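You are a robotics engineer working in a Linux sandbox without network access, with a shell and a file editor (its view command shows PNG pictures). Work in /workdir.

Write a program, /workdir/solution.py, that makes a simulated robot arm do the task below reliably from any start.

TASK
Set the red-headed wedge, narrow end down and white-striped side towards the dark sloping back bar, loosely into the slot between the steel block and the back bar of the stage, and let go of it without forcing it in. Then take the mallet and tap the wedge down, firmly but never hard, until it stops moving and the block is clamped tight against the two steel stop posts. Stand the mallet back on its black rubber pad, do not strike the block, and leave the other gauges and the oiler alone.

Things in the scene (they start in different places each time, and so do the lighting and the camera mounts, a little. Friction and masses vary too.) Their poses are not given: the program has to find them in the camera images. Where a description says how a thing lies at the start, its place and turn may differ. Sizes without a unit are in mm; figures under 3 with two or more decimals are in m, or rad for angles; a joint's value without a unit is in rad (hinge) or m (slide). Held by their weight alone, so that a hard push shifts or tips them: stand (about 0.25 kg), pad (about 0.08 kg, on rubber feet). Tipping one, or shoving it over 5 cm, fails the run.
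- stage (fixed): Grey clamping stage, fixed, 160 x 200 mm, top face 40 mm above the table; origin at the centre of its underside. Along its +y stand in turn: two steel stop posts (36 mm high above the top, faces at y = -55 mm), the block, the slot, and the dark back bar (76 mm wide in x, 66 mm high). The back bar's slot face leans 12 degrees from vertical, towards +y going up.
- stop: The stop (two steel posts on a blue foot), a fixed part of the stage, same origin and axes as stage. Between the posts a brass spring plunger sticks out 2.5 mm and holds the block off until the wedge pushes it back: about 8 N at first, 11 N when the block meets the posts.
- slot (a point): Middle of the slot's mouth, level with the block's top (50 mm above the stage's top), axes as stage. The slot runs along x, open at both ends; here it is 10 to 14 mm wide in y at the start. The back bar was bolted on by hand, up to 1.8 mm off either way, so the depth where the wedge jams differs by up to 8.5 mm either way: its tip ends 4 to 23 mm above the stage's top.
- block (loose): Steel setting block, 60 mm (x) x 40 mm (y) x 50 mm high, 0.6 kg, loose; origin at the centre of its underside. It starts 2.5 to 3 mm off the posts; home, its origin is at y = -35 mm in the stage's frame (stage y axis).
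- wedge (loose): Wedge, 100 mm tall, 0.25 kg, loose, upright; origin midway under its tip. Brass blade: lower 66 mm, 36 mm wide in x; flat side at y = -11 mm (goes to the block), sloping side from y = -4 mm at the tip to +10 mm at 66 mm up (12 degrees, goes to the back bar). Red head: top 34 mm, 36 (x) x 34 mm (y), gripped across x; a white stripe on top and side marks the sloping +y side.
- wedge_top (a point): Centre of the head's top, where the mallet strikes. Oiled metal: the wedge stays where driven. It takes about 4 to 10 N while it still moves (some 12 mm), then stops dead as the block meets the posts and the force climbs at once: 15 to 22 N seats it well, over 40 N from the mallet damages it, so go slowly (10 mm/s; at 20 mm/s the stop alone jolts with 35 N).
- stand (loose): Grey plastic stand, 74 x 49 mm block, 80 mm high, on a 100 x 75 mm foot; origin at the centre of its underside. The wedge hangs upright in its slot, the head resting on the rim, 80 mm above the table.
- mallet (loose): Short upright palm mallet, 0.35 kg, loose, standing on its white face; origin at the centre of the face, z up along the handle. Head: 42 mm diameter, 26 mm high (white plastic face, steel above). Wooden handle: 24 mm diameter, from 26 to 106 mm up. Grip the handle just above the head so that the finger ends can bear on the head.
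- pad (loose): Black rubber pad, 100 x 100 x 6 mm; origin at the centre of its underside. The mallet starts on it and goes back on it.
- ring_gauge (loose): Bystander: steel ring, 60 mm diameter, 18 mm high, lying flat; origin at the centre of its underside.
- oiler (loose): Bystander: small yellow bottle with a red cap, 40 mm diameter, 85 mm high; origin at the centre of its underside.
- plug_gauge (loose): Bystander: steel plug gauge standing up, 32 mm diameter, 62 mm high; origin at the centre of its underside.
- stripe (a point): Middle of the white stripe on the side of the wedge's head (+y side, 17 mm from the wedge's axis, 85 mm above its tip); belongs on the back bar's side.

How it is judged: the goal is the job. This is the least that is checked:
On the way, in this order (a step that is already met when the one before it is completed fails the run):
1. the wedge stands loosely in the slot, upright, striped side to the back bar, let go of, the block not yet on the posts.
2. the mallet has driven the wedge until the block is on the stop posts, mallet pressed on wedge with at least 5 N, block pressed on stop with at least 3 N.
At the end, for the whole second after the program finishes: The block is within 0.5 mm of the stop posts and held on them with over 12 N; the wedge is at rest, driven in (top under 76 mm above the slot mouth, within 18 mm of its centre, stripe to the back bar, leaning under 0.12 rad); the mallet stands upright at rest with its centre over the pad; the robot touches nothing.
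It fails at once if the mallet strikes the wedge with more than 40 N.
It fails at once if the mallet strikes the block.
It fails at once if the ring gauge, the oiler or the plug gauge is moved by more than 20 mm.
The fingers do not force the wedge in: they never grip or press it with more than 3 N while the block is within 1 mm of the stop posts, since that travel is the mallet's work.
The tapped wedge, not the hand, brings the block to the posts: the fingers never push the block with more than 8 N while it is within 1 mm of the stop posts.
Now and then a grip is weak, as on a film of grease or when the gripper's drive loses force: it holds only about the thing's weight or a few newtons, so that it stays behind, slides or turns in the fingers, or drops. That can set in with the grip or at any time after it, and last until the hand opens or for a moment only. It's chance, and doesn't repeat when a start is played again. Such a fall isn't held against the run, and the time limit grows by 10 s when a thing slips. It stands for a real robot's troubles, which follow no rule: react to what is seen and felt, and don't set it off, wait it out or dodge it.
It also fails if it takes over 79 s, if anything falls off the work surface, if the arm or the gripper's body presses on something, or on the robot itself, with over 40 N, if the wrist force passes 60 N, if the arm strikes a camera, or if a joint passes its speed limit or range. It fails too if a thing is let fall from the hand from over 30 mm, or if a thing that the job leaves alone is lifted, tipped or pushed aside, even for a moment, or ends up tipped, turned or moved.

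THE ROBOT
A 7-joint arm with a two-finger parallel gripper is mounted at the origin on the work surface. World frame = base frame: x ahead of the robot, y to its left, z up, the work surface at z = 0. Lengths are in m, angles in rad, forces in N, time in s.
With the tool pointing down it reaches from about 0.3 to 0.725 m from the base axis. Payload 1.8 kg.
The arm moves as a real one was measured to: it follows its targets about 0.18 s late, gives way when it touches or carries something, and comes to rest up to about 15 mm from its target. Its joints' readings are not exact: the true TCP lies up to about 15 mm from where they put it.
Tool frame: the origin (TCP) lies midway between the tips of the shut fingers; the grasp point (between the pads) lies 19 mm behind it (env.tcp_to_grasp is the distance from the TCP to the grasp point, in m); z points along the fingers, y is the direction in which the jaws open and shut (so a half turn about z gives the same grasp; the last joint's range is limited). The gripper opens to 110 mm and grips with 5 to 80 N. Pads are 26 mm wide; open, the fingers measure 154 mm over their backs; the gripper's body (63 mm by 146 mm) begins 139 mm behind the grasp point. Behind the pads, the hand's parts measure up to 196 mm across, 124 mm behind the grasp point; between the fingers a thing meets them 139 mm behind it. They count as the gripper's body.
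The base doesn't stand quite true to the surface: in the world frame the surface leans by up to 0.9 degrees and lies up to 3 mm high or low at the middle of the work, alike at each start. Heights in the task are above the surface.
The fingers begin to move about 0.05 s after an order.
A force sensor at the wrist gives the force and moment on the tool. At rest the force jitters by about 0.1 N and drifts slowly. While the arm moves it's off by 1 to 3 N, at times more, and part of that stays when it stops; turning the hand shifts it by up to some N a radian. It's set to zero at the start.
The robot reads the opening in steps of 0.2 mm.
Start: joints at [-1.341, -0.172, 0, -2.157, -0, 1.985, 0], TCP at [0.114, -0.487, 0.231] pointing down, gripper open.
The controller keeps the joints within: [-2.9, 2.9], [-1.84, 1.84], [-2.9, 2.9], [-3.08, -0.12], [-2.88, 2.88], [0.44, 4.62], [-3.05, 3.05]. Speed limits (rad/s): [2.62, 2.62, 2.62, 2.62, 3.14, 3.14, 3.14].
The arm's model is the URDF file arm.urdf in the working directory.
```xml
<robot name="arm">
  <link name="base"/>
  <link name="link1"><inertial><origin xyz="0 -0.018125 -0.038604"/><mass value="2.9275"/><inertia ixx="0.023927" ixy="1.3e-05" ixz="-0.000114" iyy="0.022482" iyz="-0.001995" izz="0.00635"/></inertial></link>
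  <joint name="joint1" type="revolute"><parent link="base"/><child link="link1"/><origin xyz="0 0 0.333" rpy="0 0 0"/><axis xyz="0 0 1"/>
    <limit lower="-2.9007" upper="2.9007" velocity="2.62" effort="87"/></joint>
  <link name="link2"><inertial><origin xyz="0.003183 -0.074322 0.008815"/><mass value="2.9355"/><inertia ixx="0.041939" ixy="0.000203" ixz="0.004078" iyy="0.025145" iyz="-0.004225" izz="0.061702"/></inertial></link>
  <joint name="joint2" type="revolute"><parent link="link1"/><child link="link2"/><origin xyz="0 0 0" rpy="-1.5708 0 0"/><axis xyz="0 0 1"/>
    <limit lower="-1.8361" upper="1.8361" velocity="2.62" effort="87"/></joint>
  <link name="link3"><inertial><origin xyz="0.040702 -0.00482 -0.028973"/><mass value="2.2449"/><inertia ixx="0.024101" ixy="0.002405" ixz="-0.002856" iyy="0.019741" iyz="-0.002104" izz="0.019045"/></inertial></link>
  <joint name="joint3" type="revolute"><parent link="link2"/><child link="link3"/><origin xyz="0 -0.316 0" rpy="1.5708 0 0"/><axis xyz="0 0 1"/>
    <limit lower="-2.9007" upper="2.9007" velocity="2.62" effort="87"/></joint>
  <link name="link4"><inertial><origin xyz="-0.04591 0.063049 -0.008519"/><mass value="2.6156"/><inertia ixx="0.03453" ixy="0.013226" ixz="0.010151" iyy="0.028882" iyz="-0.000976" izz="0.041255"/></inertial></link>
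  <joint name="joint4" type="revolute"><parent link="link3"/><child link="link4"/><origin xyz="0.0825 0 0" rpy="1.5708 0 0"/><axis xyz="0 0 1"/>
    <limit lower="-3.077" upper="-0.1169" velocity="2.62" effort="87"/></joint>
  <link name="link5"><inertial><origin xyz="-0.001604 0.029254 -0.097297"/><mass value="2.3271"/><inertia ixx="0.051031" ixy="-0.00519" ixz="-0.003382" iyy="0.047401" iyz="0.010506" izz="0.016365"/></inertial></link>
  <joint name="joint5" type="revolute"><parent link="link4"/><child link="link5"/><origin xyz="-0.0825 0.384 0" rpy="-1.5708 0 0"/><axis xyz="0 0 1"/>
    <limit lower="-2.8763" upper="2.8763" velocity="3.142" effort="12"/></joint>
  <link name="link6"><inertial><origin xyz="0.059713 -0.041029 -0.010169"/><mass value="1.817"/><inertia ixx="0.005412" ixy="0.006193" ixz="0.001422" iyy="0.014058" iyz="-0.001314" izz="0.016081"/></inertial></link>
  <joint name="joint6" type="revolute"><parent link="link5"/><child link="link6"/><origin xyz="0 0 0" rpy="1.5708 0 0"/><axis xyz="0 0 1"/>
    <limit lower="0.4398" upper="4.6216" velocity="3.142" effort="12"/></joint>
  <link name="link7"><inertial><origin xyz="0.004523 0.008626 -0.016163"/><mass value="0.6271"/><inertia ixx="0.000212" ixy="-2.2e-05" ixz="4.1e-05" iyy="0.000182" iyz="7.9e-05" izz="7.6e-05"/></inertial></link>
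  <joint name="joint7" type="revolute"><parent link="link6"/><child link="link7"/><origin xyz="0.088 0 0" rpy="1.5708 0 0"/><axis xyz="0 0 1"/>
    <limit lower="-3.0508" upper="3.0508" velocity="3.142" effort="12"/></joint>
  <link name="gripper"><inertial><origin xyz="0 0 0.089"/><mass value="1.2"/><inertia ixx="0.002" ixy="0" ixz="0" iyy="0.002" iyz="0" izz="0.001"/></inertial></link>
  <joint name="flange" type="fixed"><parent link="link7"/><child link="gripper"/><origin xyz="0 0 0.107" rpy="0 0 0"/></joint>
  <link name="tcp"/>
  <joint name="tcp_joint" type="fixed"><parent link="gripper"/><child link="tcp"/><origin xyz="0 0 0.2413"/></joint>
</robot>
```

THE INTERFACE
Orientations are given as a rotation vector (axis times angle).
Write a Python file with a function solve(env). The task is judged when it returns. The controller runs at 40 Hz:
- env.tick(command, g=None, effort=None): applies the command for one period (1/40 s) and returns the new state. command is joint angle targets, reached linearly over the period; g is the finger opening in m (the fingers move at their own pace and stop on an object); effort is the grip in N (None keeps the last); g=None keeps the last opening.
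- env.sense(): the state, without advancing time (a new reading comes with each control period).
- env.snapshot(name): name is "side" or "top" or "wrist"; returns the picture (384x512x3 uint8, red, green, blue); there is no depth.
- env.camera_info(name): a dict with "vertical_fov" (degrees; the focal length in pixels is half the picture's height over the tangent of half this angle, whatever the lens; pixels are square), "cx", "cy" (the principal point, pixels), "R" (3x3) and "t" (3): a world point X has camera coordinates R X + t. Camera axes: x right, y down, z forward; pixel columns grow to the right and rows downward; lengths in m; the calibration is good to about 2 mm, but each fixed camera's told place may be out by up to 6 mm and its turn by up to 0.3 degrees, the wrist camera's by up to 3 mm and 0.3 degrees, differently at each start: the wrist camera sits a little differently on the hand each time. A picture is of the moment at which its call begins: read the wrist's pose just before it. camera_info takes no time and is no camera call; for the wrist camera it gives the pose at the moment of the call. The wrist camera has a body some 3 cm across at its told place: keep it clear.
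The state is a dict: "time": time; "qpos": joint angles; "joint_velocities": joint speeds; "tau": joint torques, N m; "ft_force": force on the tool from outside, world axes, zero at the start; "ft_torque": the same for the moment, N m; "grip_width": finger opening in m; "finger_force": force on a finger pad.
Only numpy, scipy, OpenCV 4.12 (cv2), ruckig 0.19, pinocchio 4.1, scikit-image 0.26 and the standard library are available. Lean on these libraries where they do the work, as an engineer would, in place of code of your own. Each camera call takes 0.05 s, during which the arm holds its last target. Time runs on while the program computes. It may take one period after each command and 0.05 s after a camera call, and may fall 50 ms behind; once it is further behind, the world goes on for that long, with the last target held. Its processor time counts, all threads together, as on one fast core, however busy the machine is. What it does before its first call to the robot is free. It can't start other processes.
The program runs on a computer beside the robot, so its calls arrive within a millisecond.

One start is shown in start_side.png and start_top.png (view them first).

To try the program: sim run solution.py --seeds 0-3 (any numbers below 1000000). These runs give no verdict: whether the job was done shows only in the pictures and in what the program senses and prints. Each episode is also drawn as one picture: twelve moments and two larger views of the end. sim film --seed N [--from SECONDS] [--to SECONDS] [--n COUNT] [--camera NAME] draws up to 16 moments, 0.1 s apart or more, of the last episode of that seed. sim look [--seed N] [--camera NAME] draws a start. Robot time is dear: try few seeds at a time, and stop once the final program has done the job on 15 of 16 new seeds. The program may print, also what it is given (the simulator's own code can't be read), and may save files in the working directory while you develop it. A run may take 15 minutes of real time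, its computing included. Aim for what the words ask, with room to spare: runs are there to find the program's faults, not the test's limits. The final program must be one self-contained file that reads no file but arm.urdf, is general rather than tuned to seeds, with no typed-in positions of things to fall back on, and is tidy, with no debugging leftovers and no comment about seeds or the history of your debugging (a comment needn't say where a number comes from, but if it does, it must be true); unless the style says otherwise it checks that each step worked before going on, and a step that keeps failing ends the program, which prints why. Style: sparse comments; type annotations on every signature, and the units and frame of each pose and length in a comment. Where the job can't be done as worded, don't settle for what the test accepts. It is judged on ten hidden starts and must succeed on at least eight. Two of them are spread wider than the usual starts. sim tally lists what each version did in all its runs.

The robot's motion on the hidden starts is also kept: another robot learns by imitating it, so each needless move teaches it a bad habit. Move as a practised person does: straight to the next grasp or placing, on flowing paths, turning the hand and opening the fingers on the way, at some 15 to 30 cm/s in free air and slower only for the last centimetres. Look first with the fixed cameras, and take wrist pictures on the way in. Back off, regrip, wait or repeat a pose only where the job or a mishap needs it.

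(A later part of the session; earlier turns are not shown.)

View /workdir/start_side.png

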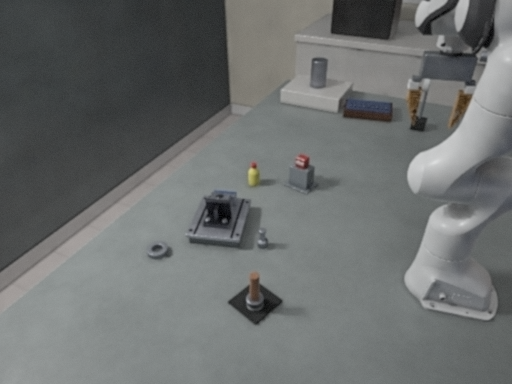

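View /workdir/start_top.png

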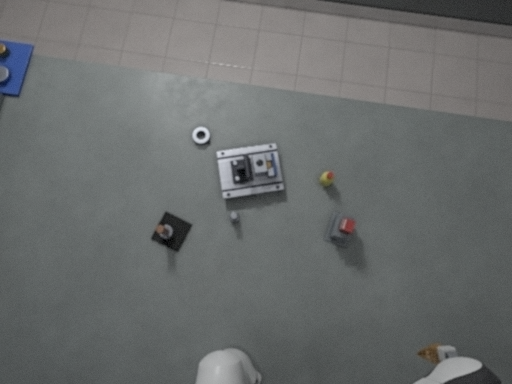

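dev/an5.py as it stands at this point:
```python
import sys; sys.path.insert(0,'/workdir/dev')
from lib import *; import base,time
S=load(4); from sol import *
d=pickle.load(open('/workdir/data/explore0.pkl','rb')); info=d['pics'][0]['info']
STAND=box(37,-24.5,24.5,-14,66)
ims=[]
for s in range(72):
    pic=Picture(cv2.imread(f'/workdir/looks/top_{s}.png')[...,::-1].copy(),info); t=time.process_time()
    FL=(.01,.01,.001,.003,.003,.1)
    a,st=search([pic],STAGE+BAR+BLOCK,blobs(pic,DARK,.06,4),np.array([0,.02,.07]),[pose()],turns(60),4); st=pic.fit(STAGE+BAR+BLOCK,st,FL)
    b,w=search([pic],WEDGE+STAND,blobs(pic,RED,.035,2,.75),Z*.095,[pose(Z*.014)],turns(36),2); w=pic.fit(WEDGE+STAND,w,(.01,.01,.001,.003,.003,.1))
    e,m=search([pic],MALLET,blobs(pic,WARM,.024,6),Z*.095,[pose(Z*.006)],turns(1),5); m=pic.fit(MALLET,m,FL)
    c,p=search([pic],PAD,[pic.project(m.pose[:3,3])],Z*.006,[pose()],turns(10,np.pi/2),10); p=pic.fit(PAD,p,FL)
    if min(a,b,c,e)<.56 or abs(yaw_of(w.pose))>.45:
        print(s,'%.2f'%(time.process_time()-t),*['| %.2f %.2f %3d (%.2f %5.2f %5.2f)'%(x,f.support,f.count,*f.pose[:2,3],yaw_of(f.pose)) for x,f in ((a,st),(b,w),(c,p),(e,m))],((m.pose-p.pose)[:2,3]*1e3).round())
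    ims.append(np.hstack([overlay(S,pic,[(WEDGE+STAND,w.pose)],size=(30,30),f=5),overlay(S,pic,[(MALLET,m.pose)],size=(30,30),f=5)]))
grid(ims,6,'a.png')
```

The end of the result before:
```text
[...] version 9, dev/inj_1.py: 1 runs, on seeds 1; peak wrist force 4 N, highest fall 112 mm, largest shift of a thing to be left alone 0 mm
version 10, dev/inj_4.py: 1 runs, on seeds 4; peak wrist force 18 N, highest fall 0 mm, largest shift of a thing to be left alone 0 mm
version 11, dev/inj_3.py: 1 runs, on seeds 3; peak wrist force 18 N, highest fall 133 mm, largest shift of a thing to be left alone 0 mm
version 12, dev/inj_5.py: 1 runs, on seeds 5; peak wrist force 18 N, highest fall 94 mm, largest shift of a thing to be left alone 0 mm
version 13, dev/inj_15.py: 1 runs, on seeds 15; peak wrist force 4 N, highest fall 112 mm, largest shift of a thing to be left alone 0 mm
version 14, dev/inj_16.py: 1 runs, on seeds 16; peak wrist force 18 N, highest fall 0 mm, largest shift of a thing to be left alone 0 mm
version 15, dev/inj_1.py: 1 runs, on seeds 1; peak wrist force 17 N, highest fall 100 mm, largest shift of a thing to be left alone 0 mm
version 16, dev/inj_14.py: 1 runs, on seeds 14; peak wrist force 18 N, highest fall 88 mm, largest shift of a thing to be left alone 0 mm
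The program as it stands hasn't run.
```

```bash
cd /workdir && ls -t data | head -40; cat dev/replay.py dev/inject.py dev/mc.py; cat dev/out_16.txt
```

```text
run_223301_12017.pkl
run_223300_12015.pkl
run_223281_12013.pkl
run_223280_12018.pkl
run_222717_2648.pkl
run_222716_2641.pkl
run_222710_2642.pkl
run_222684_2643.pkl
run_222654_29482.pkl
run_222645_29481.pkl
run_222181_15023.pkl
run_222178_11332.pkl
run_222175_13943.pkl
run_222158_4707.pkl
run_222152_5710.pkl
run_222149_1926.pkl
run_222140_1772.pkl
run_222124_1662.pkl
run_222121_25748.pkl
run_222112_25746.pkl
run_222112_25743.pkl
run_222111_25744.pkl
run_222055_21162.pkl
run_222054_21160.pkl
run_221989_18432.pkl
run_221989_18431.pkl
run_221941_10975.pkl
run_221939_10978.pkl
run_221938_10974.pkl
run_221938_10977.pkl
run_221894_9412.pkl
explore0.pkl
start_221102815_944.pkl
start_221102785_943.pkl
from show import *
class Fake:
    def __init__(s,L): s.L=L; s.st=L['pics'][0][2]; s.pic={n:(i,im) for n,i,_,im in L['pics'][:3]}
    def sense(s): return s.st
    def camera_info(s,n): return s.pic[n][0]
    def snapshot(s,n): return s.pic[n][1]
def job_at(L,t):
    env=Fake(L); j=Job(env); st=[x for x in L['ticks'] if x[1]['time']<=t][-1][1]; env.st=st; j.arm=Arm(env,j.arm.kin); return j
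if __name__=='__main__':
    L=get('222684_2643'); j=job_at(L,5.38); w=j.scene.wedge
    w.pose=max([f for f in L['fits'] if f['args'][0][0]==.008],key=lambda f:f['support']**2*f['count'])['pose']
    for flip,share in product((False,True),(0,.2,.33,.5,.67)):
        g=j.grasp_place(w,flip,share); e=place_of(j.scene.stage@j.scene.slot_pose(.06)@inverse(j.squared(w,tool_pose(g))))
        r=lambda p:np.r_[p[:2],.23,p[3:]]
        q=j.arm.kin.follow(j.arm.path[-1],[j.arm.place,r(g),g])
        print(flip,share,g,e,round(j.scene.clearance(g,w),4),round(j.scene.clearance(e,w),4),q is not None,q is not None and j.arm.kin.follow(q,[g,r(g),r(e),e]) is not None)


class _Slip:
    def __init__(s, e, plan): s.e, s.plan, s.n, s.t0, s.g, s.w = e, plan, 0, None, 1, None
    def __getattr__(s, n): return getattr(s.e, n)
    def fake(s, st):
        if s.mode == 'weak': st = dict(st, finger_force=10.0)
        return st
    mode = None
    def sense(s): return s.fake(s.e.sense())
    def tick(s, c, g=None, effort=None):
        st = s.e.sense(); t = st['time']
        if g == 0 and s.g != 0: s.n += 1; s.t0 = t
        s.g = g; s.mode = None
        for n, delay, ticks, mode in s.plan:
            if g == 0 and n == s.n and 0 <= t - s.t0 - delay < ticks / 40:
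                s.mode = mode
                if mode == 'open':
                    if s.w is None: s.w = st['grip_width'] + .007; print('INJECT', t)
                    g = s.w
        if s.mode is None: s.w = None
        return s.fake(s.e.tick(c, g=g, effort=effort))
_plain = solve
def solve(env): _plain(_Slip(env, PLAN))
from replay import *; import time
rng=np.random.default_rng(0); ims=[]; res={}
for fn in sorted(glob.glob('/workdir/data/run_*.pkl'))[9:21]:
    L=pickle.load(open(fn,'rb')); j=job_at(L,6.); sc=j.scene
    top=j.fixed_picture('top'); im=L['pics'][0][3][...,::-1].copy()
    for p in top.project(sc.bystanders): im[int(p[1]),int(p[0])]=(0,0,255)
    ims.append(im[60:320,60:460])
    class Stop(Exception): pass
    def grip(*a): raise Stop
    j.grip=grip
    for th in (sc.wedge,sc.mallet):
        home=th.pose.copy()
        for k in range(8):
            while 1:
                c=home[:3,3]+(sc.stage[:3,3]-home[:3,3])*rng.random()+rng.normal(0,.04,3); c[2]=0
                rest=th.rests[rng.integers(len(th.rests)) if th is sc.wedge else 0]; at=pose(turn=rng.random()*6.28*Z)@rest; at=pose(c-apply(at,.05*Z)*[1,1,0])@at
                if sc.clearance(apply(at,np.outer((0,.035,.07,.1),Z)),th)>.019: break
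            th.pose=at; t=time.process_time()
            if j.plan_grasp(th,at): r='direct'
            else:
                try: j.move_to_free_spot(th)
                except Stop: r='flat'
                except Mishap: r='none'; print(th.name,at[:3,3],at[2,:3],j.room(j.grasp_place(th,at,False,0),th))
            res.setdefault((th.name,r),[]).append(round(time.process_time()-t,1))
        th.pose=home
for k,v in res.items(): print(k,len(v),max(v),np.mean(v).round(2))
grid(ims,4,'b.png')
seed 16: ran (23.57 s, 0.34 s of it while the program computed)
  peaks (forces smoothed over 0.04 s; joint_speed as a share of its limit): {'wrist_N': 17.75, 'joint_speed': 0.3}
  printed:
    lower 8.62 True went 18.4 base -2.3 in hand [-0.835   0.2218 74.6309] [-0.0008  0.0001 -1.    ]
    in slot 9.02 True 0.81 [-5.851  -0.3286 75.    ] [-5.3746 -0.2525 75.9293] [ 0.0023  0.0014 -0.    ] block [-5.8591  0.3923]
    INJECT 12.3167
    lower 13.99 True went 1.4 base -3.2 in hand [ 0.8266 -0.0074 28.6945] [-0.0024 -0.     -1.    ]
    driven 16.6667 19.645905558342427 0.0125321972728758 [-0.0056 -0.0023 -0.    ] [-0.0054 -0.0003  0.0686]
    lower 17.72 False went 14.6 base -2.9 in hand [ 0.8266 -0.0074 28.6945] [-0.0024 -0.     -1.    ]
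    17.9 s: the grip on the mallet was too weak; trying again
      moved in hand 19.17 [-0.2206 -0.     28.2565] [-0.2105 -0.0043 24.2565] [ 0.002  0.    -1.   ]
    lower 21.17 True went -2.6 base -3.4 in hand [-0.2105 -0.0043 24.2565] [ 0.002 -0.    -1.   ]
    Done: the block is clamped and the mallet is back on its pad.
    weak [(12.39, 60), (16.04, 10)]
    log 223281_12013
seed 16 drawn, picture: /workdir/pics/film_31_16.png
1 run
```

```bash
cd /workdir && cat dev/show.py; cat > dev/an5.py <<'E'
from replay import *
import sys
ims=[]
for n in ['223281_12013','223301_12017','223300_12015','222717_2648','222716_2641','222710_2642','222654_29482','222645_29481']:
    L=get(n); kin=Kinematics()
    j=job_at(L,0.)
    # mount from fingertip fit
    wr=[p for p in L['pics'] if p[0]=='wrist']
    tool=kin.forward(np.array(wr[0][2]['qpos'])); pic=Picture(wr[0][3],wr[0][1],tool@j.mount)
    fit=pic.fit(make_fingertips(wr[0][2]['grip_width']),tool,[0.002]*3+[0.003]*3,6,j.mount[2,3]); mount=inverse(fit.pose)@pic.camera
    k=0
    for name,info,st,im in wr:
        if abs(st['grip_width']-.024)<.002 and st['finger_force']>50:
            h=[x for x in L['held'] if x[0]<=st['time']+.01]
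            if not h: continue
            ih=h[-1][1].copy()
            if abs(ih[2,2]+1)>.05: continue
            ih[2,3]=.0285
            tool=kin.forward(np.array(st['qpos'])); pic=Picture(im,info,tool@mount).behind((make_hand(st['grip_width']+MM),tool))
            m=describe_mallet(); at=tool@ih
            f=pic.fit(m.gripped,at,(.002,.002,1e-4,1e-4,1e-4,1e-4),0,.07)
            sc=pic.compare(m.gripped,np.array([at]+[pose(-d*Z)@at for d in np.arange(-6,7)*MM]))
            sc2=pic.compare(m.gripped,np.array([f.pose]+[pose(-d*Z)@f.pose for d in np.arange(-6,7)*MM]))
            print(n,round(st['time'],2),(ih[:3,3]*1e3).round(1),((inverse(tool)@f.pose)[:3,3]*1e3).round(1),round(f.support,2),f.count,sc[0].round(2),sc.max().round(2),sc[1:].argmax()-6,'|',sc2[0].round(2),sc2.max().round(2),sc2[1:].argmax()-6)
            k+=1
            if k==1:
                v=im[...,::-1].copy()
                for p in pic.trace(pic.in_view(m.gripped,f.pose),f.pose)[0]: v[int(round(p[1])),int(round(p[0]))]=(0,255,0)
                ims.append(v)
            if k==3: break
grid(ims[:6],3,'b.png')
E
cd dev && python an5.py
```

```text
import sys; sys.path.insert(0,'/workdir/dev')
from lib import *; from plot import plot
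S=load(); from sol import *
def get(n): return pickle.load(open(f'/workdir/data/run_{n}.pkl','rb'))
def mkpic(f):
    p=Picture(f['rgb'],dict(vertical_fov=np.degrees(2*np.arctan(192/f['focal'])),cx=f['centre'][0],cy=f['centre'][1]),f['camera']); p.rgb=f['rgb']; p.screens=[(Shape(solids=s),a) for s,a in f['screens']]; return p
if __name__=='__main__':
    L=get(sys.argv[1]); t0,t1=map(float,sys.argv[2:4]) if len(sys.argv)>3 else (0,999)
    T=[x for x in L['ticks'] if t0<=x[1]['time']<=t1]; t=np.array([x[1]['time'] for x in T]); k=Kinematics()
    P=np.array([k.forward(x[1]['qpos'])[:3,3] for x in T]); V=np.gradient(P,t,axis=0)
    plot([('z',t,np.c_[P[:,2],[x[2][2] for x in T]]),('v',t,np.c_[V,np.linalg.norm(V,axis=1)]),('lag mm',t,[x[3][:3]*1e3 for x in T]),('lag mrad',t,[x[3][3:]*1e3 for x in T]),('F',t,[x[1]['ft_force'] for x in T]),('grip mm, N',t,[(x[1]['grip_width']*1e3,x[1]['finger_force']) for x in T]),('cmd-q',t,[x[0]-x[1]['qpos'] for x in T])],'/workdir/pics/a.png',H=175)
    ims=[]
    for f in L['fits']:
        if t0<=f['t']<=t1:
            im=overlay(S,mkpic(f),[(Shape(f['edges'],f['solids']),f['pose'])],size=(130,130),f=2)
            cv2.putText(im,'%.2f n%d %.2f/%d'%(f['t'],len(f['edges']),f['support'],f['count']),(2,14),0,.5,(0,255,255)); ims.append(im)
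            if len(sys.argv)>4: print('%.2f n%d %.2f/%d'%(f['t'],len(f['edges']),f['support'],f['count']),f['pose'][:3,3]*1e3,pin.log3(f['pose'][:3,:3]))
    if ims: grid(ims[:48],8,'b.png')
Traceback (most recent call last):
  File "/workdir/dev/an5.py", line 6, in <module>
    j=job_at(L,0.)
  File "/workdir/dev/replay.py", line 8, in job_at
    env=Fake(L); j=Job(env); st=[x for x in L['ticks'] if x[1]['time']<=t][-1][1]; env.st=st; j.arm=Arm(env,j.arm.kin); return j
                                ~~~~~~~~~~~~~~~~~~~~~~~~~~~~~~~~~~~~~~~~~~^^^^
IndexError: list index out of range
```

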